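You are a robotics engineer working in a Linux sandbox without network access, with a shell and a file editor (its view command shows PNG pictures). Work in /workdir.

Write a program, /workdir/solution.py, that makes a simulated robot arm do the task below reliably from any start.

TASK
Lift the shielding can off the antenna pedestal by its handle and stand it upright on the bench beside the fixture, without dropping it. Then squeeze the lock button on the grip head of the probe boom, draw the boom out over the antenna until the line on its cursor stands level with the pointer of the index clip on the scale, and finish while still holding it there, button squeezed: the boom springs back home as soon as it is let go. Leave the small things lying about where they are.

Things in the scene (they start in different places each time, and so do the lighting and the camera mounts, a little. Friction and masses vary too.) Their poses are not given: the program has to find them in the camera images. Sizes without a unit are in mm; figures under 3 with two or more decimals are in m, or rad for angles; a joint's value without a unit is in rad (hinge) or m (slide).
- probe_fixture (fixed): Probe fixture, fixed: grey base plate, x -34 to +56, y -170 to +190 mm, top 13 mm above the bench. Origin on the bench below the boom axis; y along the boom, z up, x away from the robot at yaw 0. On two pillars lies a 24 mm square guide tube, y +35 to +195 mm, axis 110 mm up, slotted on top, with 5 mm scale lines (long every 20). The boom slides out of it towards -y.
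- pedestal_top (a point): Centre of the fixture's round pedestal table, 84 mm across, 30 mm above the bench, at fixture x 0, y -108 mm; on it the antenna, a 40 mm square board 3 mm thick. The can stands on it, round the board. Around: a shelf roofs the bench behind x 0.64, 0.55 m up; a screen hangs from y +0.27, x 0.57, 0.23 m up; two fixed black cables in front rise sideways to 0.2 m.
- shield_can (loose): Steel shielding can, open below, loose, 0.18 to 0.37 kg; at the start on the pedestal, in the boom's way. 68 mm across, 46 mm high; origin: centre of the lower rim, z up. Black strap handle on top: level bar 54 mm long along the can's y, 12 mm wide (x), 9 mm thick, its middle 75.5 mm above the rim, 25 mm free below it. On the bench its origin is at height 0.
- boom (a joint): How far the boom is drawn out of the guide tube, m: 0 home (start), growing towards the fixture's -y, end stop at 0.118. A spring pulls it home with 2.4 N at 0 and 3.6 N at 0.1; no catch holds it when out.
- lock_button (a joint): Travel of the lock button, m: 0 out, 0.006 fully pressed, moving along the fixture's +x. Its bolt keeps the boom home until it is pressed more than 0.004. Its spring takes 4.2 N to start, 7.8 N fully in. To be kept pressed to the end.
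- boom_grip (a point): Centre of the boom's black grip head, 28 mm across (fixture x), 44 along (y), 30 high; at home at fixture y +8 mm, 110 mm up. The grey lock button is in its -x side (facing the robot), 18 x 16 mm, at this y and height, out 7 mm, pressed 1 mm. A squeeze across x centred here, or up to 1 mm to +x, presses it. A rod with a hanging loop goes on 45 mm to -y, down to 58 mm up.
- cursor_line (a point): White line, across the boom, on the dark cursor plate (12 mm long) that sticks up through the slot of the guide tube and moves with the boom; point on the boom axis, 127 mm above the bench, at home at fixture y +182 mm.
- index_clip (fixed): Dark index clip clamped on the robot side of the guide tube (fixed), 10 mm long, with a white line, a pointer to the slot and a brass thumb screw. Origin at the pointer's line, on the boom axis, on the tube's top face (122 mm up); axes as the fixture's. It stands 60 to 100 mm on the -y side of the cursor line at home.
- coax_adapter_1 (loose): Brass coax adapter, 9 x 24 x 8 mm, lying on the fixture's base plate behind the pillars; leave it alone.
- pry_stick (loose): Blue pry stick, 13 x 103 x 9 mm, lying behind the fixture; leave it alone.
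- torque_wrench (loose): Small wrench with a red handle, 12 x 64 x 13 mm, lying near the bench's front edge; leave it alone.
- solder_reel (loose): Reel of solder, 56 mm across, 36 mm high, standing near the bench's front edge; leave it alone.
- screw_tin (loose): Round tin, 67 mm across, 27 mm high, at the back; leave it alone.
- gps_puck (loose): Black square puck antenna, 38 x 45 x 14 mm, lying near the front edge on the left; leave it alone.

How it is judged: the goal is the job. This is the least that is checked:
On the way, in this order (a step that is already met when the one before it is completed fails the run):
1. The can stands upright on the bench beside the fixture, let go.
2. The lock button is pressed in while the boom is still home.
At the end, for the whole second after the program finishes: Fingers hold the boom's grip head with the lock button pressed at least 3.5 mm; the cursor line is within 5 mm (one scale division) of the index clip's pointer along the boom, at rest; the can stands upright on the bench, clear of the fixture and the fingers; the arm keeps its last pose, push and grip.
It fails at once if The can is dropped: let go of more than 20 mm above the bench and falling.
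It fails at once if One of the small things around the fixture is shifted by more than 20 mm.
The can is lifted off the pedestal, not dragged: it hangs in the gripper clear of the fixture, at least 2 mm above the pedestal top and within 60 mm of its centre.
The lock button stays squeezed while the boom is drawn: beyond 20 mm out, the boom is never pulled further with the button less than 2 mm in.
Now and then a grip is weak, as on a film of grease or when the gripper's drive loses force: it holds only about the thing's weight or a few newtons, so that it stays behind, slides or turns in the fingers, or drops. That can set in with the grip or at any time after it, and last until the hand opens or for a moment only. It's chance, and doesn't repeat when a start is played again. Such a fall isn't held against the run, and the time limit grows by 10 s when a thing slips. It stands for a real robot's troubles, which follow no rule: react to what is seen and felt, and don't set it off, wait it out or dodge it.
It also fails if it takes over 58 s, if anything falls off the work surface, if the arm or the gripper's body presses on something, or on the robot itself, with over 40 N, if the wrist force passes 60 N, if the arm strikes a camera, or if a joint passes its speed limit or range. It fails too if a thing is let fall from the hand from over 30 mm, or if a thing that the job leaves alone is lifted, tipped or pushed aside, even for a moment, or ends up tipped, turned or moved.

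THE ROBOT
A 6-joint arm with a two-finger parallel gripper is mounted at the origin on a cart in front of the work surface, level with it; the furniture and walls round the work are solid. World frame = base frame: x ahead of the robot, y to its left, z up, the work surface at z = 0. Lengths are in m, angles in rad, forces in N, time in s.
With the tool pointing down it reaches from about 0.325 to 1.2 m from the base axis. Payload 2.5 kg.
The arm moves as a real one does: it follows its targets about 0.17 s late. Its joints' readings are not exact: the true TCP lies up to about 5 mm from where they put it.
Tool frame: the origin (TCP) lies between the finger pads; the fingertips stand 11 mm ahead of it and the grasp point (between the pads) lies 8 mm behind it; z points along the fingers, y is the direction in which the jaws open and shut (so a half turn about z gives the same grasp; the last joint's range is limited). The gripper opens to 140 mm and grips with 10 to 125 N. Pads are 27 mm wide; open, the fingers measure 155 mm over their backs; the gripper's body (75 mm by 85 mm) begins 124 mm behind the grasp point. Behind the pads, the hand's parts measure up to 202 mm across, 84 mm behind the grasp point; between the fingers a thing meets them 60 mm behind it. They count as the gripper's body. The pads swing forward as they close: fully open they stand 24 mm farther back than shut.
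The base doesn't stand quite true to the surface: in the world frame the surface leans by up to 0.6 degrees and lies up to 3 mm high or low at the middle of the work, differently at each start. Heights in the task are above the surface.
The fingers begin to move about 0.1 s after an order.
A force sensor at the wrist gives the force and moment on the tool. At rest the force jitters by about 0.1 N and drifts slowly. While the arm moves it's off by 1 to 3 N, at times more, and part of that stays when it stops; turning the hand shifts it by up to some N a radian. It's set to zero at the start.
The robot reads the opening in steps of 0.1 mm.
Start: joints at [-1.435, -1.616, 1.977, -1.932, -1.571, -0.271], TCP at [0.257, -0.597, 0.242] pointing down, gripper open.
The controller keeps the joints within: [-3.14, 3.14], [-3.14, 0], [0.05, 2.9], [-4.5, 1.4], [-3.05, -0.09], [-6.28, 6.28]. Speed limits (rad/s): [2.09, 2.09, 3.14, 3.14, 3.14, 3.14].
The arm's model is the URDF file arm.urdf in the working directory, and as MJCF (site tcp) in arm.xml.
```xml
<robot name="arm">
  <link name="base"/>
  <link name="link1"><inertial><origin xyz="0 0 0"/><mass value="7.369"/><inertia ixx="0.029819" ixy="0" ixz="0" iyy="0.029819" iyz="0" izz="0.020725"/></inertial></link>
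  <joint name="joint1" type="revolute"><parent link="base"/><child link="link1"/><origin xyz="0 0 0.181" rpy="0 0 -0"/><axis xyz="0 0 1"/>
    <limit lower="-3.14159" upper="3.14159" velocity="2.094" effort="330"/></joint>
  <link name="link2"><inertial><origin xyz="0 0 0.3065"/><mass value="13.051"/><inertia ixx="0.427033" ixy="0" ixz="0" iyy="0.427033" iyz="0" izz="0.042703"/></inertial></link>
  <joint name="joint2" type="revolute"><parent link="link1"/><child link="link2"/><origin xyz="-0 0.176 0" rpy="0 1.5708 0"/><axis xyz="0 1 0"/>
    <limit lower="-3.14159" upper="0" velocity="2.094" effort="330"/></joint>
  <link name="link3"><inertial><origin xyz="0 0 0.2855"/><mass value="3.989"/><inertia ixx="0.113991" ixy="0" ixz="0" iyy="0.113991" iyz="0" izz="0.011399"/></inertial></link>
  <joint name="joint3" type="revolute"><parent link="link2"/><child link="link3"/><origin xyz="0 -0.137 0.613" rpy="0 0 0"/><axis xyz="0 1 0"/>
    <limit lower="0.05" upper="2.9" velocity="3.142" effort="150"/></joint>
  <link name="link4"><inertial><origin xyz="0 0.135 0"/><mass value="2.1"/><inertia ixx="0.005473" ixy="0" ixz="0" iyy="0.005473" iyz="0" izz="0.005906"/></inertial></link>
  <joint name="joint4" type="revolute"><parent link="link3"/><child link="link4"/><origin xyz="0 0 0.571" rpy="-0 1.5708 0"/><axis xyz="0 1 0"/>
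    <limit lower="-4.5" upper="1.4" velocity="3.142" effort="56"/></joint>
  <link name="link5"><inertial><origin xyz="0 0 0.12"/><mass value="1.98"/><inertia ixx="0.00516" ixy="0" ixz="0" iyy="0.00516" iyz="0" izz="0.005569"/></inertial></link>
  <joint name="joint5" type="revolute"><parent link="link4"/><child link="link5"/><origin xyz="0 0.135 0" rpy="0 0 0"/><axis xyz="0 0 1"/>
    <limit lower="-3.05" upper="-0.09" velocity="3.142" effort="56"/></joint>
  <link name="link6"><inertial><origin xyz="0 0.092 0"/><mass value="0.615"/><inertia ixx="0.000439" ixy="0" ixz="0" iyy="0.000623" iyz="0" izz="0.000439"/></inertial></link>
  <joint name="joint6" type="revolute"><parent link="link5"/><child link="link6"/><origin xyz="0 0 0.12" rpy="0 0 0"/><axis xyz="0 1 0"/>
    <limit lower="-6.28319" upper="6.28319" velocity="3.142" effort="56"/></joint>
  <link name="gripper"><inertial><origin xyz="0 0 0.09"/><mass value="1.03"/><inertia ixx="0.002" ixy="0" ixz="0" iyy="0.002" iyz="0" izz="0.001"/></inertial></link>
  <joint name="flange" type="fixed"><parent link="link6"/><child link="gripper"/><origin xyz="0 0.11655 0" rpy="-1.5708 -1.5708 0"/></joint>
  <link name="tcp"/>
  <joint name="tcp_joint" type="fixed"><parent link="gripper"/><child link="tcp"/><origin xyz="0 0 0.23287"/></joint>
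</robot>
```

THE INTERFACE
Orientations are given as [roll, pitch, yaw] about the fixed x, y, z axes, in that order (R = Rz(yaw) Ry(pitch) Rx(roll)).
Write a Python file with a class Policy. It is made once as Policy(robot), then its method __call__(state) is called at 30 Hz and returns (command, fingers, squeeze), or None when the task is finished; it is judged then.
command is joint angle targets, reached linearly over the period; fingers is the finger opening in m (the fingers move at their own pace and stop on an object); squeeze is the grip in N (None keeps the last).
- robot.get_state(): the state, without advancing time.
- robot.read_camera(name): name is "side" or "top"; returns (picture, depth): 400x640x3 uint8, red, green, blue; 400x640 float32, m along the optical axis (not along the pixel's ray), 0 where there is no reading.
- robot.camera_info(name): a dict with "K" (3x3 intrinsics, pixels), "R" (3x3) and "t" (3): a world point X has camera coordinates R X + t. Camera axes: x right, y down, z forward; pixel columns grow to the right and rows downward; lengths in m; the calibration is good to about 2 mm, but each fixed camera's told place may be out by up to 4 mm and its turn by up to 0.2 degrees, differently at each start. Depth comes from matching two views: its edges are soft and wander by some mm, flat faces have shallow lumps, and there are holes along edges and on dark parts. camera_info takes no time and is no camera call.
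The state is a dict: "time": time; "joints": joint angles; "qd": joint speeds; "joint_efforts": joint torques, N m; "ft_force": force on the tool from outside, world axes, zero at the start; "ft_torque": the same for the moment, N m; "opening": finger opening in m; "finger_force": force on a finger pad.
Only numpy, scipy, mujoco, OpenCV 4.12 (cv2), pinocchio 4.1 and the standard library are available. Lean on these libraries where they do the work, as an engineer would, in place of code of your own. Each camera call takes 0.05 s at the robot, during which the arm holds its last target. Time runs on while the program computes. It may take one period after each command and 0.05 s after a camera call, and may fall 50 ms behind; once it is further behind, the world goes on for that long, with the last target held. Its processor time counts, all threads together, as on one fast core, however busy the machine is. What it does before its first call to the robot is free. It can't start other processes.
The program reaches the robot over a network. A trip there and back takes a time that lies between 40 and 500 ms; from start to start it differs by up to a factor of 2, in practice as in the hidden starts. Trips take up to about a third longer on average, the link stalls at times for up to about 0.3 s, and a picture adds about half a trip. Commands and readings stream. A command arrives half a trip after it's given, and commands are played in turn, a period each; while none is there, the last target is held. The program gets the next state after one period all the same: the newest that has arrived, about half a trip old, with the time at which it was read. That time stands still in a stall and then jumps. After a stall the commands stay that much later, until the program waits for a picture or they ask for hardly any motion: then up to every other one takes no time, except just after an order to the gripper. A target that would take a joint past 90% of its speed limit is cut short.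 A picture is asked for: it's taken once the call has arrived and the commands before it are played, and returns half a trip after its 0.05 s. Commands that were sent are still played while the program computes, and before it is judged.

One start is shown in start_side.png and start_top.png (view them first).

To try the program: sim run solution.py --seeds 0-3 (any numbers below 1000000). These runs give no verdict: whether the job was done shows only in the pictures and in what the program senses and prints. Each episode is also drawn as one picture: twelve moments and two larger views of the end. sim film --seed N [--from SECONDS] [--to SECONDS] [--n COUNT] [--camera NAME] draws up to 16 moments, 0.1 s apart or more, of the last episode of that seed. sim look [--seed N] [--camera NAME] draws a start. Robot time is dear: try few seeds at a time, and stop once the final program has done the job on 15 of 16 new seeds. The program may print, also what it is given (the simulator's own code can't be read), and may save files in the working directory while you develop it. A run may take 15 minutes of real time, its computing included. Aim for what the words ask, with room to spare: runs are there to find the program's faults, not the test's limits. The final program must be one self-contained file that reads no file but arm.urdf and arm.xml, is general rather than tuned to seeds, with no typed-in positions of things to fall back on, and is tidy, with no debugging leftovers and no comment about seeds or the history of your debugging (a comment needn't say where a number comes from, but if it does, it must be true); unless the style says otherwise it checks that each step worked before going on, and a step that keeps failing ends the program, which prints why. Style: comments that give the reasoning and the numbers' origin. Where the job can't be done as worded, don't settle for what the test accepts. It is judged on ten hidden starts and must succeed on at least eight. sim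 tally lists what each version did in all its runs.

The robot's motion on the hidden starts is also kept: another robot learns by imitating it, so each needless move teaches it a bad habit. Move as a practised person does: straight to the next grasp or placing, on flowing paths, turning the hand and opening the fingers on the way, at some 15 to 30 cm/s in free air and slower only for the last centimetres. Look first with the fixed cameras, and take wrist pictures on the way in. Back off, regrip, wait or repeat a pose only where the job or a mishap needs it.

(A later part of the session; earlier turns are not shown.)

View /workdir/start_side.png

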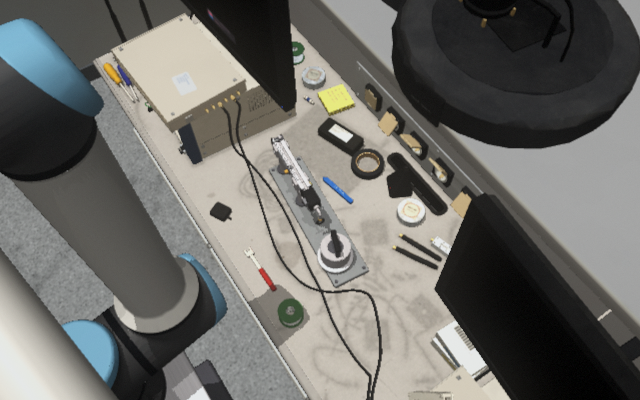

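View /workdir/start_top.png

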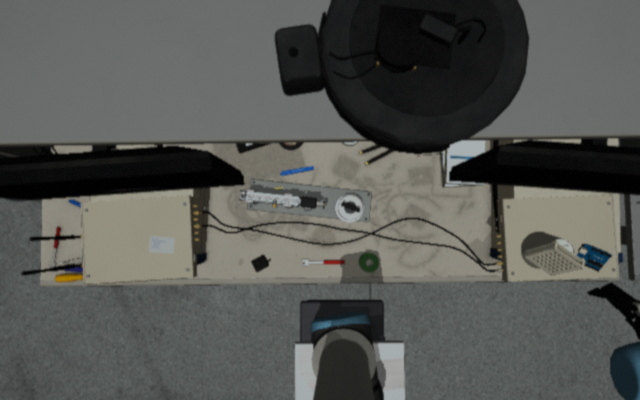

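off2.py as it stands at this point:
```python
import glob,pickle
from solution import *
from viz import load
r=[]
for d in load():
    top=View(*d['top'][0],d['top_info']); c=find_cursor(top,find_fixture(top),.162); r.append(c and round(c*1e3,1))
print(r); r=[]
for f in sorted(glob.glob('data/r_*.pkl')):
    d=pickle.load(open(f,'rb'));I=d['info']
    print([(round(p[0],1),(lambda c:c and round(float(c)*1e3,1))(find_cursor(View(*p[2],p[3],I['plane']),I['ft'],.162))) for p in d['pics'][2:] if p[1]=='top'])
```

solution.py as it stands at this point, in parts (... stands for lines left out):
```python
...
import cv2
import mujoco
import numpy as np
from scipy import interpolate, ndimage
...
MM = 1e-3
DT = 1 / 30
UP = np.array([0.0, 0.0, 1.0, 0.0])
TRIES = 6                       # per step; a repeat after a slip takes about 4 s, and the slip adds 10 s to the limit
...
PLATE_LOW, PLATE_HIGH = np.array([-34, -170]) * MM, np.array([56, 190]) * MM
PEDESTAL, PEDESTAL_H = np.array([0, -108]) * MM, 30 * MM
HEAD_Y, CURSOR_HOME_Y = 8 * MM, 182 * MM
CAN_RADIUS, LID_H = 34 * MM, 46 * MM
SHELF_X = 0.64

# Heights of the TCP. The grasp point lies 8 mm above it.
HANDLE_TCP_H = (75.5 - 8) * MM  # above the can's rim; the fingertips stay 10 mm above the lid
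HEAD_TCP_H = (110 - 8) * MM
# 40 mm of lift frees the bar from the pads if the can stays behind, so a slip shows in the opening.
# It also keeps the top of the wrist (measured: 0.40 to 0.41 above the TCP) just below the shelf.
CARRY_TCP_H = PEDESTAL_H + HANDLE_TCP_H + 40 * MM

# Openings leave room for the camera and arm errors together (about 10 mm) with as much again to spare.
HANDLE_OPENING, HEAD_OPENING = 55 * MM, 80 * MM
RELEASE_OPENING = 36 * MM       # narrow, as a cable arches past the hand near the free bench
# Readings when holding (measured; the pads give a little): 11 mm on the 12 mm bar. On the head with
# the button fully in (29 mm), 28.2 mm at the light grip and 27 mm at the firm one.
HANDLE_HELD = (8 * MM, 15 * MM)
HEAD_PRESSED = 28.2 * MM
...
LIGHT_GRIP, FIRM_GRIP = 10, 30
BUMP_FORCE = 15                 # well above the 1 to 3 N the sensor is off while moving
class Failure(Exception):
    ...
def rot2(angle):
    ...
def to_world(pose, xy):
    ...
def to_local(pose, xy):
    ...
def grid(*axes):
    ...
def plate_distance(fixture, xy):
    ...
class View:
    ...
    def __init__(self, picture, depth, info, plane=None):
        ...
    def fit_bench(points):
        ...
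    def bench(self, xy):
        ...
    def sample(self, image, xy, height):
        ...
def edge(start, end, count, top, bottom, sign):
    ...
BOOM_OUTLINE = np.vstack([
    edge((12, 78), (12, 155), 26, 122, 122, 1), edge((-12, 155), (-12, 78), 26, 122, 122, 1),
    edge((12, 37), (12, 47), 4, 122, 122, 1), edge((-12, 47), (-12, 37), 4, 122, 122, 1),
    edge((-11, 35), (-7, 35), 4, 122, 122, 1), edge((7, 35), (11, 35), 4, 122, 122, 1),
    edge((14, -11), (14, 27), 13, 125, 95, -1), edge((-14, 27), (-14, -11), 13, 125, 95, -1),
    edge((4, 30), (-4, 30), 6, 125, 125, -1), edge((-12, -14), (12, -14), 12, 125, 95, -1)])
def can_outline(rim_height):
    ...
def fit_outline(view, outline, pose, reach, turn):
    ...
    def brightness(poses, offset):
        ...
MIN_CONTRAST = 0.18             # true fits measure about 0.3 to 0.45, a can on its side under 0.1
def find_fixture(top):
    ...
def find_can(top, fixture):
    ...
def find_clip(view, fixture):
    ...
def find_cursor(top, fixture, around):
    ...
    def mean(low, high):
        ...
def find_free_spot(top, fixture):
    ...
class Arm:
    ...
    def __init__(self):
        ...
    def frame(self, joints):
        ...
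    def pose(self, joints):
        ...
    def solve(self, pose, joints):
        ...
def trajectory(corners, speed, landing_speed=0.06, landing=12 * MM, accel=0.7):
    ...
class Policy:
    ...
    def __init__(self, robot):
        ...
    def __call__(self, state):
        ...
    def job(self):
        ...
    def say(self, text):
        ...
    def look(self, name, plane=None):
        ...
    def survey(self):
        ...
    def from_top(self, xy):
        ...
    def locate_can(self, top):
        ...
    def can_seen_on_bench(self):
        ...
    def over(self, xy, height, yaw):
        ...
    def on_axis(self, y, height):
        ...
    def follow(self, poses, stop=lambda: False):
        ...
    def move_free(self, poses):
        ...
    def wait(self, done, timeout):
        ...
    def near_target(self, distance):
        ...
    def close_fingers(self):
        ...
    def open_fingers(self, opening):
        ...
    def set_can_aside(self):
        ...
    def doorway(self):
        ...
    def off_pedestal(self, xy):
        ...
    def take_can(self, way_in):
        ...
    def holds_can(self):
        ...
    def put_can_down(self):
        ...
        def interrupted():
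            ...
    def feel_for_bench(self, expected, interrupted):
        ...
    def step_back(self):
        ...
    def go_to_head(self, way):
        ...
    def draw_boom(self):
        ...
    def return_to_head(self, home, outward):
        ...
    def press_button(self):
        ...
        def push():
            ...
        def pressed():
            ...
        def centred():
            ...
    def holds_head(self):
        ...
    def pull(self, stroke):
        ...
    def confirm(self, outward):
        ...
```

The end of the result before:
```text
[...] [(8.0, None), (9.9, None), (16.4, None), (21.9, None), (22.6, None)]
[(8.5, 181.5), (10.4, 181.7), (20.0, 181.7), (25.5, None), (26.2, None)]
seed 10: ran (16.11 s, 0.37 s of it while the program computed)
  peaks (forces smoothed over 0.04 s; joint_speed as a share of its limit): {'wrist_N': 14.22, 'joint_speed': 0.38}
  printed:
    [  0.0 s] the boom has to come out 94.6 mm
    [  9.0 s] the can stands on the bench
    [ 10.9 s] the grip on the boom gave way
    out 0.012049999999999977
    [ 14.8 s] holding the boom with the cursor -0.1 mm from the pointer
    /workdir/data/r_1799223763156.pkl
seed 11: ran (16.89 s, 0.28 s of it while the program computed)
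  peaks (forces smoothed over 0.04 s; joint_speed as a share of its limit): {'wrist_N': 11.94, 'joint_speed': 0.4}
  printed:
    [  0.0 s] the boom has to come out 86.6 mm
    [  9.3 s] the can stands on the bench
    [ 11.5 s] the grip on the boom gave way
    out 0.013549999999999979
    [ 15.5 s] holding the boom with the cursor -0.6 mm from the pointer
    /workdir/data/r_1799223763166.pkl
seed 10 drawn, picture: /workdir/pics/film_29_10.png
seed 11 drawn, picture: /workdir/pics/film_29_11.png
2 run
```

```bash
cd /workdir; cat > clear.py <<'E'
import glob,pickle
import solution as S
from solution import *
a=Arm()
def box(P,lo,hi): return np.linalg.norm(P-np.clip(P,lo,hi),axis=1).min()
cab=np.array([(.466,-.06,.03),(.47,-.08,.08),(.498,-.12,.12),(.508,-.14,.146),(.512,-.16,.17),(.508,-.18,.18),(.496,-.2,.19),(.476,-.24,.19),(.416,-.3,.2),(.39,-.34,.2)])
cab=np.vstack([np.linspace(p,q,8) for p,q in zip(cab,cab[1:])])
ang=np.linspace(0,6.28,20)
def pts(q,o):
    p,R=a.frame(q); u=np.array([np.cos(q[0]),np.sin(q[0]),0]); v=np.array([-u[1],u[0],0]); z=np.array([0,0,1.]); P=[]
    ring=lambda c,e1,e2,r: c+r*(np.outer(np.cos(ang),e1)+np.outer(np.sin(ang),e2))
    for h in np.linspace(.13,.405,10): P.append(ring(p+h*z,u,v,.047))
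    for s in np.linspace(0,.175,5): P.append(ring(p+.35*z-s*u,v,z,.048))
    for s in np.linspace(0,.195,6): P.append(ring(p+.35*z-.12*u-s*v,u,z,.048))
    for h,w in((-.011,o/2+.008),(.03,o/2+.014),(.06,o/2+.035),(.092,.05+o*.37),(.13,.062+o*.15),(.17,.065)):
        for sx in(-1,1):
            for sy in (-1,0,1): P.append([p+h*z+sy*w*R[:,1]+sx*.017*R[:,0]])
    return np.vstack(P)
def clear(tr):
    r=[]
    for q,o in tr:
        P=pts(q,o); rad=np.maximum(np.hypot(P[:,0]-.772,P[:,1]+.105)-.17,0)
        r.append([box(P,(.64,-1,.55),(1,1,.58)),np.hypot(rad,np.maximum(.585-P[:,2],0)).min(),box(P,(.585,-.6,.23),(.63,-.238,.58)),box(P,(.57,.265,.23),(.63,.8,.58)),box(P,(.35,-.7,0),(.6,-.372,.24)),box(P,(.36,-.48,0),(.47,-.372,.43)),np.linalg.norm(P[:,None]-cab,axis=2).min()-.003])
    return (np.min(r,0)*1e3).round()
print('shelf turntable screenR screenL box item cable')
for f in sorted(glob.glob('data/r_*.pkl'))[3:]:
    d=pickle.load(open(f,'rb')); print(clear([(l[0]['joints'],l[0]['opening']) for l in d['log'][::2]]),d['info']['fixture'].round(3),d['info']['spot'].round(3))
for fx,spot in (((.585,.05,.125),(.615,-.172)),((.545,.05,-.125),(.608,-.175)),((.585,.125,.125),(.60,-.105))):
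  for dy in (-.35,.35):
    class R:
        def get_state(s): return dict(joints=[-1.435,-1.616,1.977,-1.932,-1.571,-.271])
    p=Policy(R()); p.fixture=np.array(fx); p.plane=np.array([0,0,.005]); p.can=np.r_[to_world(p.fixture,PEDESTAL),fx[2]+dy]; p.rim_height=.03; p.spot=np.array(spot)
    seen=iter([False,True,True]); p.can_seen_on_bench=lambda: next(seen); p.say=lambda t:None
    p.script=p.set_can_aside(); q=p.joints; o=.14; t=0; tr=[]
    while True:
        r=p(dict(time=t,joints=q,opening=o,ft_force=np.zeros(3),finger_force=13.))
        if r is None: break
        q=q+(r[0]-q)*.25; o=max(o+np.clip(r[1]-o,-.008,.008),.011); t+=DT; tr.append((q,o))
    print(fx,dy,clear(tr[::2]))
E
python clear.py; cat solution.py | sed -n '265,600p'
```

```text
shelf turntable screenR screenL box item cable
[  7.  39.  39. 126.  14.  13.  27.] [ 0.573  0.08  -0.103] [ 0.608 -0.152]
[  4.  36.  28. 142.  14.  11.  30.] [ 0.566  0.066 -0.034] [ 0.612 -0.162]
[12. 40. 73. 98. 14. 12. 27.] [ 0.565  0.111 -0.065] [ 0.598 -0.118]
[ 12.  42.  17. 158.  14.  12.  16.] [ 0.555  0.05  -0.015] [ 0.609 -0.174]
[  4.  26.  34. 138.  14.  11.  37.] [0.576 0.067 0.064] [ 0.613 -0.157]
[ 3. 30. 82. 95. 14. 13. 30.] [0.557 0.115 0.066] [ 0.596 -0.11 ]
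[  9.  33.  21. 146.  14.  11.  24.] [ 0.576  0.058 -0.084] [ 0.606 -0.17 ]
[14. 40. 66. 99. 14. 14. 29.] [ 0.55   0.111 -0.112] [ 0.603 -0.125]
(0.585, 0.05, 0.125) -0.35 [  3.  12.  19. 153.  18.   9.  31.]
(0.585, 0.05, 0.125) 0.35 [  3.  12.  19. 153.  18.   9.  31.]
(0.545, 0.05, -0.125) -0.35 [ 12.  38.  16. 162.  18.  13.   3.]
(0.545, 0.05, -0.125) 0.35 [ 12.  38.  16. 162.  18.  13.   3.]
(0.585, 0.125, 0.125) -0.35 [ 4. 28. 86. 85. 18. 11. 32.]
(0.585, 0.125, 0.125) 0.35 [ 4. 28. 86. 85. 18. 11. 32.]
    room = np.minimum.reduce([
        to_plate - CAN_RADIUS,
        ndimage.distance_transform_edt(~clutter) * step - 65 * MM,      # half the nearly shut hand (measured)
        ndimage.distance_transform_edt(~tall) * step - 48 * MM,         # the wrist's radius (measured)
        SHELF_X - cells[..., 0]])
    if room.max() < 5 * MM:
        raise Failure("there is no free place for the can on the bench")
    spots = cells[room >= min(room.max() - 1 * MM, 22 * MM)]            # 22 mm all round is plenty
    return spots[np.linalg.norm(spots - to_world(fixture, PEDESTAL), axis=1).argmin()]


# ------------------------------------------------------------------------------------------ motion

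class Arm:
    """Kinematics of the arm with the fingers pointing down."""

    def __init__(self):
        self.model = mujoco.MjModel.from_xml_path("arm.xml")
        self.data = mujoco.MjData(self.model)

    def frame(self, joints):
        self.data.qpos[:] = joints
        mujoco.mj_kinematics(self.model, self.data)
        return self.data.site_xpos[0].copy(), self.data.site_xmat[0].reshape(3, 3).copy()

    def pose(self, joints):
        position, R = self.frame(joints)
        return np.r_[position, np.arctan2(-R[1, 1], -R[0, 1])]

    def solve(self, pose, joints):
        """Newton steps from the previous joints, which are never more than one period away."""
        c, s = np.cos(pose[3]), np.sin(pose[3])
        goal = np.array([[s, -c, 0], [-c, -s, 0], [0, 0, -1]])
        J = np.zeros((6, 6))
        for _ in range(3):
            position, R = self.frame(joints)
            mujoco.mj_comPos(self.model, self.data)
            mujoco.mj_jacSite(self.model, self.data, J[:3], J[3:], 0)
            joints = joints + np.linalg.solve(J, np.r_[pose[:3] - position, np.cross(R.T, goal.T).sum(0) / 2])
        return joints


def trajectory(corners, speed, landing_speed=0.06, landing=12 * MM, accel=0.7):
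    """One tool pose per period along a smooth curve from the first corner to the last, rounding those
    between. It slows for bends, and to `landing_speed` for the last stretch."""
    degree = min(2, len(corners) - 1)
    knots = np.r_[[0] * degree, np.linspace(0, 1, len(corners) - degree + 1), [1] * degree]
    path = interpolate.BSpline(knots, np.array(corners), degree)(np.linspace(0, 1, 400))
    steps = np.diff(path[:, :3], axis=0)
    ds = np.linalg.norm(steps, axis=1) + 1e-9
    s = np.r_[0, np.cumsum(ds)]
    bend = np.linalg.norm(np.diff(steps / ds[:, None], axis=0), axis=1) / ds[1:]
    limit = np.r_[0, np.minimum(speed ** 2, accel / (bend + 1e-6)), 0]          # on the speed squared
    limit = np.where(s[-1] - s < landing, np.minimum(limit, landing_speed ** 2), limit)
    v = np.sqrt((limit + 2 * accel * abs(s[:, None] - s)).min(1))              # v^2 changes by 2 a s at most
    t = np.r_[0, np.cumsum(2 * ds / (v[1:] + v[:-1]))]
    ticks = np.arange(-1, np.ceil(t[-1] / DT) + 3) * DT
    poses = np.column_stack([np.interp(ticks, t, column) for column in path.T])
    return ndimage.uniform_filter1d(poses, 5, axis=0, mode="nearest")           # eases the changes of acceleration


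# ----------------------------------------------------------------------------------------- the job

class Policy:
    """The steps are generators: they set target, fingers and squeeze, and yield once per period."""

    def __init__(self, robot):
        self.robot, self.arm = robot, Arm()
        self.joints = np.array(robot.get_state()["joints"])
        self.target = self.arm.pose(self.joints)
        self.fingers, self.squeeze = HANDLE_OPENING, LIGHT_GRIP
        self.script = self.job()

    def __call__(self, state):
        self.time, self.opening = state["time"], state["opening"]
        self.force, self.finger_force = np.array(state["ft_force"]), state["finger_force"]
        self.pose = self.arm.pose(state["joints"])
        try:
            next(self.script)
        except StopIteration:
            return None
        except Failure as why:
            self.say(f"giving up: {why}")
            return None
        self.joints = self.arm.solve(self.target, self.joints)
        return self.joints, self.fingers, self.squeeze

    def job(self):
        self.survey()
        yield from self.set_can_aside()
        yield from self.draw_boom()

    def say(self, text):
        print(f"[{self.time:5.1f} s] {text}")

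    # -- looking

    def look(self, name, plane=None):
        return View(*self.robot.read_camera(name), self.robot.camera_info(name), plane)

    def survey(self):
        """Each camera is out by some mm as a whole, but true within itself. So the fixture's pose is the mean
        of both views, and everything else is measured relative to the fixture within one view."""
        top, side = self.look("top"), self.look("side")
        self.top_plane, self.top_fixture = top.plane, find_fixture(top)
        sightings = [(top, self.top_fixture)]
        side_fixture, contrast = fit_outline(side, BOOM_OUTLINE, self.top_fixture, 14 * MM, 0.015)
        if contrast >= MIN_CONTRAST:
            sightings.append((side, side_fixture))
        self.fixture = np.mean([fixture for _, fixture in sightings], 0)
        self.plane = np.mean([view.plane for view, _ in sightings], 0)

        # The top view has little parallax; a side reading that disagrees with it is dropped.
        clips = [y for y in (find_clip(*sighting) for sighting in sightings) if y is not None]
        if not clips:
            raise Failure("the index clip cannot be seen")
        self.clip_y = np.mean([y for y in clips if abs(y - clips[0]) < 3 * MM])
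        self.spot = self.from_top(find_free_spot(top, self.top_fixture))
        self.locate_can(top)
        self.say(f"the boom has to come out {(CURSOR_HOME_Y - self.clip_y) / MM:.1f} mm")

    def from_top(self, xy):
        return to_world(self.fixture, to_local(self.top_fixture, xy))

    def locate_can(self, top):
        """Notes where the can is (None if it is not seen) and the height its rim stands at."""
        can, self.rim_height = find_can(top, self.top_fixture)
        self.can = None if can is None else np.r_[self.from_top(can[:2]), can[2]]
        # Depth gives the height to a few mm only; the pedestal's is known, and is used if the can stands well on it.
        if can is not None and np.linalg.norm(to_local(self.top_fixture, can[:2]) - PEDESTAL) < 15 * MM:
            self.rim_height = PEDESTAL_H

    def can_seen_on_bench(self):
        self.locate_can(self.look("top", self.top_plane))
        return (self.can is not None and self.rim_height < 12 * MM
                and plate_distance(self.fixture, self.can[:2]) > CAN_RADIUS + 4 * MM)

    # -- moving

    def over(self, xy, height, yaw):
        return np.r_[xy, xy @ self.plane[:2] + self.plane[2] + height, yaw]

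    def on_axis(self, y, height):
        return self.over(to_world(self.fixture, (0, y)), height, self.fixture[2])

    def follow(self, poses, stop=lambda: False):
        """Plays the poses. Returns False as soon as stop() holds, and then goes no further down."""
        for pose in poses:
            if stop():
                self.target = self.target + max(self.pose[2] - self.target[2], 0) * UP
                return False
            self.target = pose
            yield
        return True

    def move_free(self, poses):
        """A move on which nothing should be touched. If something is, it stops where the arm is and returns False."""
        rest = self.force
        if (yield from self.follow(poses, lambda: np.linalg.norm(self.force - rest) > BUMP_FORCE)):
            return True
        self.target = self.pose
        self.say("the hand ran into something")
        yield
        return False

    def wait(self, done, timeout):
        """Holds still until done(). The time is the robot's own, so a stalled link does not use it up."""
        end = self.time + timeout
        while not done() and self.time < end:
            yield
        return done()

    def near_target(self, distance):
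        return np.linalg.norm((self.pose - self.target)[:3]) < distance

    def close_fingers(self):
        """Closes lightly and waits until the fingers have moved and come to rest."""
        self.fingers, self.squeeze = 0, LIGHT_GRIP
        wide = self.opening
        yield from self.wait(lambda: self.opening < wide - 5 * MM, 1.5)
        since, opening = self.time, self.opening
        while self.time - since < 0.08:
            yield
            if self.opening < opening - 0.3 * MM:
                since, opening = self.time, self.opening

    def open_fingers(self, opening):
        self.fingers = opening
        if not (yield from self.wait(lambda: self.opening > opening - 15 * MM, 2)):
            raise Failure("the fingers do not open")

    # -- the can

    def set_can_aside(self):
        """Ends with the can seen standing on the bench and the open fingers round the boom's head."""
        # The hand starts beside the right-hand instrument and comes round in front of it. At this corner
        # it is past the instrument (measured: it ends at y -0.37) and higher than the cables' 0.2 m.
        x, _, _, yaw = self.target
        way_in = [np.array([x, -0.30, 0.26, (yaw + self.fixture[2]) / 2]), self.doorway()]
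        for _ in range(TRIES):
            if self.can is None:
                raise Failure("the can's handle cannot be seen from above; the can may be lying on its side")
            if (yield from self.take_can(way_in)) and (yield from self.put_can_down()):
                yield from self.go_to_head([self.target + 45 * MM * UP, self.on_axis(-140 * MM, HEAD_TCP_H + 8 * MM)])
                # The hand has to stop at the head anyway, and there it is out of the top camera's way.
                if self.can_seen_on_bench():
                    self.say("the can stands on the bench")
                    return
                self.say("the can is not seen standing clear on the bench")
            yield from self.step_back()
            way_in = []
            if self.can_seen_on_bench():
                self.say("the can stands on the bench after all")
                yield from self.go_to_head([self.on_axis(-120 * MM, CARRY_TCP_H)])
                return
        raise Failure(f"the can could not be set on the bench in {TRIES} tries")

    def doorway(self):
        """A pose in front of the pedestal, where the cables lie low, the wrist is clear of the shelf,
        and the top camera sees past the arm."""
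        return self.on_axis(PEDESTAL[1], 0.2) - [0.11, 0, 0, 0]

    def off_pedestal(self, xy):
        """Paths to and from a place off the pedestal lead over it, to stay away from the arching cable."""
        far = np.linalg.norm(to_local(self.fixture, xy) - PEDESTAL) > 50 * MM
        return [self.on_axis(PEDESTAL[1], CARRY_TCP_H)] if far else []

    def take_can(self, way_in):
        xy, yaw = self.can[:2], self.can[2]
        self.fingers = HANDLE_OPENING
        corners = [self.target, *way_in, *self.off_pedestal(xy), self.over(xy, CARRY_TCP_H + 10 * MM, yaw),
                   self.over(xy, self.rim_height + HANDLE_TCP_H, yaw)]
        if not (yield from self.move_free(trajectory(corners, 0.3))):
            return False
        yield from self.wait(lambda: self.near_target(8 * MM), 1)       # the arm arrives before the fingers do
        yield from self.close_fingers()
        if not self.holds_can():
            self.say(f"the fingers missed the handle (opening {self.opening / MM:.1f} mm)")
        return self.holds_can()

    def holds_can(self):
        return HANDLE_HELD[0] < self.opening < HANDLE_HELD[1]

    def put_can_down(self):
        """Straight up, across and down in one sweep; lets go once the bench bears the can."""
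        high = self.over(self.target[:2], CARRY_TCP_H, self.target[3])
        above = self.over(self.spot, CARRY_TCP_H, self.fixture[2])      # jaws square to the boom, ready for the head
        down = self.over(self.spot, HANDLE_TCP_H + 0.3 * MM, self.fixture[2])
        # Corners close together keep the first 25 mm upright, so that a can left behind is not dragged.
        # The last 20 mm are slow: a can that has slid in the fingers hangs up to that much lower.
        poses = trajectory([self.target, high - 10 * MM * UP, 0.9 * high + 0.1 * above, above, down], 0.22, 0.03, 20 * MM)
        carry, descent, landing = np.split(poses, [np.flatnonzero(poses[:, 2] > z)[-1]
                                                   for z in (high[2] - 5 * MM, down[2] + 20 * MM)])
        grip = self.finger_force
        yield from self.follow(carry, lambda: not self.holds_can())
        hanging = self.force[2]

        def interrupted():
            return not self.holds_can() or self.force[2] > hanging + 6

        # The finger force falls as the bar slides towards the fingertips (measured: 2 N in 6 mm, against
        # 0.6 N from the lift alone). The bench is then felt for from the top of the slow stretch.
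        if (yield from self.follow(descent, interrupted)):
            if self.finger_force < grip - 1.2 or (yield from self.follow(landing, interrupted)):
                yield from self.feel_for_bench(down[2], interrupted)
        if not self.holds_can():
            self.say("the can slipped out of the fingers")
            return False
        if self.pose[2] > down[2] + 28 * MM:
            raise Failure("the can met something well above the bench")
        yield from self.open_fingers(RELEASE_OPENING)
        return True

    def feel_for_bench(self, expected, interrupted):
        """The arm is stiff (measured: 15 N/mm), so the target creeps down no more than 1.8 mm ahead of it.
        At that pace the sensor is steady enough to notice 3 N. A weak grip passes on less than that; but 4 mm
        below the expected height the can is on the bench whatever is felt."""
        yield from self.wait(lambda: self.near_target(4 * MM) or interrupted(), 2)
        hanging = self.force[2]
        while not interrupted() and self.force[2] < hanging + 3 and self.pose[2] > expected - 4 * MM:
            self.target = self.target - np.clip(self.target[2] - self.pose[2] + 1.8 * MM, 0, 0.008 * DT) * UP
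            yield
        self.target = self.pose

    def step_back(self):
        """After a mishap: up, clear of the can, and out of the top camera's way."""
        at_head = to_local(self.fixture, self.target[:2])[1] > -50 * MM
        if not at_head:
            self.fingers = RELEASE_OPENING
        high = self.over(self.target[:2], CARRY_TCP_H + 8 * MM, self.target[3])
        corners = [self.target, high, *self.off_pedestal(self.target[:2]), self.doorway()]
        yield from self.follow(trajectory(corners, 0.25, 0.25))
        yield from self.wait(lambda: self.near_target(10 * MM), 1)

    # -- the boom

    def go_to_head(self, way):
        """By the corners in `way` onto the boom's axis, then along it with a finger either side of rod and head."""
        poses = trajectory([self.target, *way, self.on_axis(-90 * MM, HEAD_TCP_H), self.on_axis(HEAD_Y, HEAD_TCP_H)], 0.22)
        # The fingers open wide once they are over the base plate, away from the cable.
        leaving, arriving = np.split(poses, [np.argmax(to_local(self.fixture, poses[:, :2])[:, 1] > PLATE_LOW[1])])
        if (yield from self.move_free(leaving)):
            self.fingers = HEAD_OPENING
            if (yield from self.move_free(arriving)):
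                return
        raise Failure("the way to the grip head is blocked")

    def draw_boom(self):
        outward = self.on_axis(0, 0) - self.on_axis(1, 0)
        outward /= np.linalg.norm(outward)
        home, out = self.target, 0.0
        for attempt in range(TRIES):
            if attempt:
                out = yield from self.return_to_head(home, outward)
            if (yield from self.press_button()):
                home = self.target - out * outward                      # now centred on the head
                stroke = CURSOR_HOME_Y - self.clip_y - out
                if (yield from self.pull(stroke * outward)) and (yield from self.confirm(outward)):
                    return
        raise Failure(f"the boom could not be held at the clip in {TRIES} tries")

    def return_to_head(self, home, outward):
        """Lets the boom spring back and follows it for a fresh grip; returns how far out it came to rest.
        With the button out it stops short of home (measured: by 12.5 mm), so the camera has to tell."""
        yield from self.open_fingers(HEAD_OPENING)
        guess = np.clip((self.target - home) @ outward, 0, 12.5 * MM)
        if (yield from self.move_free(trajectory([self.target, home + guess * outward], 0.2))):
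            cursor_y = find_cursor(self.look("top", self.top_plane), self.top_fixture, CURSOR_HOME_Y - 20 * MM)
            # At home the cursor is at the tube's very end and does not show as a band.
            out = 0.0 if cursor_y is None or cursor_y > CURSOR_HOME_Y - 3 * MM else CURSOR_HOME_Y - cursor_y
            if (yield from self.move_free(trajectory([self.target, home + out * outward], 0.1))):
                return out
        raise Failure("the way back to the grip head is blocked")

    def press_button(self):
        """The head cannot move sideways, so the hand has to centre on it. A finger that touches first stalls
```

```bash
cd /workdir; python - <<'E'
s=open('solution.py').read()
def rep(a,b):
    global s
    assert s.count(a)==1,a
    s=s.replace(a,b)
rep('''# 40 mm of lift frees the bar from the pads if the can stays behind, so a slip shows in the opening.
# It also keeps the top of the wrist (measured: 0.40 to 0.41 above the TCP) just below the shelf.
CARRY_TCP_H = PEDESTAL_H + HANDLE_TCP_H + 40 * MM''','''# If the can stays behind, the bar leaves the pads after some 24 mm of lift, so with 35 mm such a slip shows
# in the opening. Much higher, and the wrist's top (measured: 0.41 above the TCP) would reach the shelf.
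CARRY_TCP_H = PEDESTAL_H + HANDLE_TCP_H + 35 * MM''')
rep('''        # The hand starts beside the right-hand instrument and comes round in front of it. At this corner
        # it is past the instrument (measured: it ends at y -0.37) and higher than the cables' 0.2 m.
        x, _, _, yaw = self.target
        way_in = [np.array([x, -0.30, 0.26, (yaw + self.fixture[2]) / 2]), self.doorway()]''','''        # The hand starts beside the right-hand instrument (measured: it fills x > 0.35, y < -0.37) and swings
        # round in front of it, higher than the cables' 0.2 m and outside the arm's inner reach of 0.325 m.
        way_in = [np.array([0.215, -0.31, 0.26, (self.target[3] + self.fixture[2]) / 2]), self.doorway()]''')
rep("above = self.over(self.spot, CARRY_TCP_H, self.fixture[2])      # jaws square to the boom, ready for the head",
    "above = self.over(self.spot, CARRY_TCP_H - 8 * MM, self.fixture[2])     # jaws already square to the boom")
rep("for z in (high[2] - 5 * MM, down[2] + 20 * MM)])","for z in (above[2], down[2] + 20 * MM)])")
rep('''        if (yield from self.follow(descent, interrupted)):
            if self.finger_force < grip - 1.2 or (yield from self.follow(landing, interrupted)):
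                yield from self.feel_for_bench(down[2], interrupted)
        if not self.holds_can():''','''        if (yield from self.follow(descent, interrupted)) and self.finger_force > grip - 1.2:
            yield from self.follow(landing, interrupted)
        if self.holds_can():
            if interrupted():           # an early touch may be the sensor's error: let the arm settle, then feel again
                yield from self.wait(lambda: not self.holds_can(), 0.4)
            yield from self.feel_for_bench(down[2], interrupted)
        if not self.holds_can():''')
rep("keep the first 25 mm upright","keep the first 20 mm upright")
open('solution.py','w').write(s)
c=open('clear.py').read()
c=c.replace("for f in sorted(glob.glob('data/r_*.pkl'))[3:]:","for f in []:").replace("return (np.min(r,0)*1e3).round()","return (np.min(r,0)*1e3).round(),(np.argmin(r,0)/15).round(1),round(min(np.hypot(*a.frame(q)[0][:2]) for q,o in tr),3),round(max(q[2] for q,o in tr),2),len(tr)/15")
open('clear.py','w').write(c)
E
python clear.py
```

```text
shelf turntable screenR screenL box item cable
(0.585, 0.05, 0.125) -0.35 (array([  5.,  15.,  19., 153.,  18.,  31.,  31.]), array([8.9, 2.7, 6.3, 8.3, 0. , 1.1, 7.1]), np.float64(0.391), np.float64(2.33), 11.666666666666666)
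(0.585, 0.05, 0.125) 0.35 (array([  5.,  15.,  19., 153.,  18.,  31.,  31.]), array([8.9, 2.7, 6.3, 8.3, 0. , 1.1, 7.1]), np.float64(0.391), np.float64(2.33), 11.666666666666666)
(0.545, 0.05, -0.125) -0.35 (array([ 20.,  46.,  16., 162.,  18.,  37.,   3.]), array([4.5, 4.3, 6.3, 8.5, 0. , 1.1, 7.3]), np.float64(0.369), np.float64(2.37), 11.733333333333333)
(0.545, 0.05, -0.125) 0.35 (array([ 20.,  46.,  16., 162.,  18.,  37.,   3.]), array([4.5, 4.3, 6.3, 8.5, 0. , 1.1, 7.3]), np.float64(0.369), np.float64(2.37), 11.733333333333333)
(0.585, 0.125, 0.125) -0.35 (array([ 5., 31., 86., 85., 18., 33., 32.]), array([9.1, 3. , 6.5, 8.6, 0. , 1.1, 6.7]), np.float64(0.375), np.float64(2.35), 11.933333333333334)
(0.585, 0.125, 0.125) 0.35 (array([ 5., 31., 86., 85., 18., 33., 32.]), array([9.1, 3. , 6.5, 8.6, 0. , 1.1, 6.7]), np.float64(0.375), np.float64(2.35), 11.933333333333334)
```

```bash
cd /workdir; python - <<'E'
s=open('solution.py').read()
def rep(a,b):
    global s
    assert s.count(a)==1,a
    s=s.replace(a,b)
rep('''        at_head = to_local(self.fixture, self.target[:2])[1] > -50 * MM
        if not at_head:
            self.fingers = RELEASE_OPENING
        high = self.over(self.target[:2], CARRY_TCP_H + 8 * MM, self.target[3])
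        corners = [self.target, high, *self.off_pedestal(self.target[:2]), self.doorway()]
''','''        corners = [self.target, *self.off_pedestal(self.target[:2]), self.doorway()]
        if to_local(self.fixture, self.target[:2])[1] < -50 * MM:       # at the can; from the head it just backs out
            self.fingers = RELEASE_OPENING
            corners.insert(1, self.over(self.target[:2], CARRY_TCP_H + 10 * MM, self.target[3]))
''')
rep('''[self.target + 45 * MM * UP, self.on_axis(-140 * MM, HEAD_TCP_H + 8 * MM)])''','''[self.target + 45 * MM * UP])''')
rep("yield from self.go_to_head([self.on_axis(-120 * MM, CARRY_TCP_H)])","yield from self.go_to_head([self.on_axis(-125 * MM, CARRY_TCP_H)])")
rep('''        poses = trajectory([self.target, *way, self.on_axis(-90 * MM, HEAD_TCP_H), self.on_axis(HEAD_Y, HEAD_TCP_H)], 0.22)
        # The fingers open wide once they are over the base plate, away from the cable.
        leaving, arriving = np.split(poses, [np.argmax(to_local(self.fixture, poses[:, :2])[:, 1] > PLATE_LOW[1])])
''','''        # The curve is on the axis from halfway between the first two of these, before the rod's end at y -59 mm.
        on_axis = [self.on_axis(y, HEAD_TCP_H) for y in (-105 * MM, -65 * MM, HEAD_Y)]
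        poses = trajectory([self.target, *way, *on_axis], 0.22)
        # The fingers open wide once they are over the pedestal, past the cable's arch.
        leaving, arriving = np.split(poses, [np.argmax(to_local(self.fixture, poses[:, :2])[:, 1] > -130 * MM)])
''')
open('solution.py','w').write(s)
E
python clear.py; python - <<'E'
import sys; sys.path.insert(0,'/workdir')
from solution import *
np.set_printoptions(suppress=True,precision=0)
# leaving the can: lateral shift against fingertip height (handle top 80)
st=np.array([.075,-.228,.0675,0]); P=trajectory([st,st+.045*UP]+[np.array([0,y,.102,0]) for y in(-.105,-.065,.008)],.22)
print(np.c_[(P-st)[:16,:2],P[:16,2]-.009]*1e3)
E
```

```text
shelf turntable screenR screenL box item cable
(0.585, 0.05, 0.125) -0.35 (array([ 10.,  15.,  19., 154.,  18.,  31.,  35.]), array([10.3,  2.7,  6.3,  8.2,  0. ,  1.1,  6.6]), np.float64(0.391), np.float64(2.33), 11.466666666666667)
(0.585, 0.05, 0.125) 0.35 (array([ 10.,  15.,  19., 154.,  18.,  31.,  35.]), array([10.3,  2.7,  6.3,  8.2,  0. ,  1.1,  6.6]), np.float64(0.391), np.float64(2.33), 11.466666666666667)
(0.545, 0.05, -0.125) -0.35 (array([ 20.,  46.,  16., 162.,  18.,  37.,  18.]), array([4.5, 4.3, 6.3, 8.3, 0. , 1.1, 7. ]), np.float64(0.369), np.float64(2.37), 11.6)
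(0.545, 0.05, -0.125) 0.35 (array([ 20.,  46.,  16., 162.,  18.,  37.,  18.]), array([4.5, 4.3, 6.3, 8.3, 0. , 1.1, 7. ]), np.float64(0.369), np.float64(2.37), 11.6)
(0.585, 0.125, 0.125) -0.35 (array([10., 31., 86., 86., 18., 33., 32.]), array([10.6,  3. ,  6.5,  8.5,  0. ,  1.1,  6.7]), np.float64(0.375), np.float64(2.35), 11.733333333333333)
(0.585, 0.125, 0.125) 0.35 (array([10., 31., 86., 86., 18., 33., 32.]), array([10.6,  3. ,  6.5,  8.5,  0. ,  1.1,  6.7]), np.float64(0.375), np.float64(2.35), 11.733333333333333)
[[ -0.   0.  59.]
 [ -0.   0.  59.]
 [ -0.   0.  60.]
 [ -0.   0.  61.]
 [ -0.   0.  63.]
 [ -0.   1.  65.]
 [ -1.   1.  69.]
 [ -1.   2.  73.]
 [ -2.   4.  77.]
 [ -4.   6.  81.]
 [ -5.   9.  84.]
 [ -8.  12.  88.]
 [-10.  16.  91.]
 [-13.  21.  93.]
 [-16.  27.  95.]
 [-20.  32.  97.]]
```

```bash
cd /workdir; sed -i 's/\[self.target + 45 \* MM \* UP\]/[self.target + 55 * MM * UP]/' solution.py; python clear.py | cut -c1-80; sim run solution.py --seeds 100-105
```

```text
shelf turntable screenR screenL box item cable
(0.585, 0.05, 0.125) -0.35 (array([ 11.,  15.,  19., 154.,  18.,  31.,  35.]), a
(0.585, 0.05, 0.125) 0.35 (array([ 11.,  15.,  19., 154.,  18.,  31.,  35.]), ar
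(0.545, 0.05, -0.125) -0.35 (array([ 20.,  46.,  16., 163.,  18.,  37.,  19.]), 
(0.545, 0.05, -0.125) 0.35 (array([ 20.,  46.,  16., 163.,  18.,  37.,  19.]), a
(0.585, 0.125, 0.125) -0.35 (array([10., 31., 86., 86., 18., 33., 32.]), array([
(0.585, 0.125, 0.125) 0.35 (array([10., 31., 86., 86., 18., 33., 32.]), array([1
seed 100: ran (12.77 s, 0.32 s of it while the program computed)
  peaks (forces smoothed over 0.04 s; joint_speed as a share of its limit): {'wrist_N': 12.95, 'joint_speed': 0.4}
  printed:
    [  0.0 s] the boom has to come out 76.6 mm
    [  9.0 s] the can stands on the bench
    [ 11.4 s] holding the boom with the cursor -0.1 mm from the pointer
seed 101: ran (13.42 s, 0.3 s of it while the program computed)
  peaks (forces smoothed over 0.04 s; joint_speed as a share of its limit): {'wrist_N': 38.86, 'joint_speed': 0.4}
  printed:
    [  0.0 s] the boom has to come out 63.1 mm
    [  8.8 s] the can stands on the bench
    [ 12.1 s] holding the boom with the cursor +1.2 mm from the pointer
seed 102: ran (13.87 s, 0.49 s of it while the program computed)
  peaks (forces smoothed over 0.04 s; joint_speed as a share of its limit): {'wrist_N': 25.93, 'joint_speed': 0.41}
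  printed:
    [  0.0 s] the boom has to come out 81.5 mm
    [  9.2 s] the can stands on the bench
    [ 12.5 s] holding the boom with the cursor +0.4 mm from the pointer
seed 103: ran (13.97 s, 0.61 s of it while the program computed)
  peaks (forces smoothed over 0.04 s; joint_speed as a share of its limit): {'wrist_N': 12.17, 'joint_speed': 0.4}
  printed:
    [  0.0 s] the boom has to come out 95.9 mm
    [  9.5 s] the can stands on the bench
    [ 12.6 s] holding the boom with the cursor -0.1 mm from the pointer
seed 104: ran (12.93 s, 0.44 s of it while the program computed)
  peaks (forces smoothed over 0.04 s; joint_speed as a share of its limit): {'wrist_N': 11.07, 'joint_speed': 0.41}
  printed:
    [  0.0 s] the boom has to come out 70.1 mm
    [  8.9 s] the can stands on the bench
    [ 11.6 s] holding the boom with the cursor +0.2 mm from the pointer
seed 105: ran (13.6 s, 0.37 s of it while the program computed)
  peaks (forces smoothed over 0.04 s; joint_speed as a share of its limit): {'wrist_N': 25.87, 'joint_speed': 0.41}
  printed:
    [  0.0 s] the boom has to come out 91.9 mm
    [  8.8 s] the can stands on the bench
    [ 12.2 s] holding the boom with the cursor -1.3 mm from the pointer
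seed 100 drawn, picture: /workdir/pics/film_35_100.png
seed 101 drawn, picture: /workdir/pics/film_35_101.png
seed 102 drawn, picture: /workdir/pics/film_35_102.png
seed 103 drawn, picture: /workdir/pics/film_35_103.png
seed 104 drawn, picture: /workdir/pics/film_35_104.png
seed 105 drawn, picture: /workdir/pics/film_35_105.png
6 run
```

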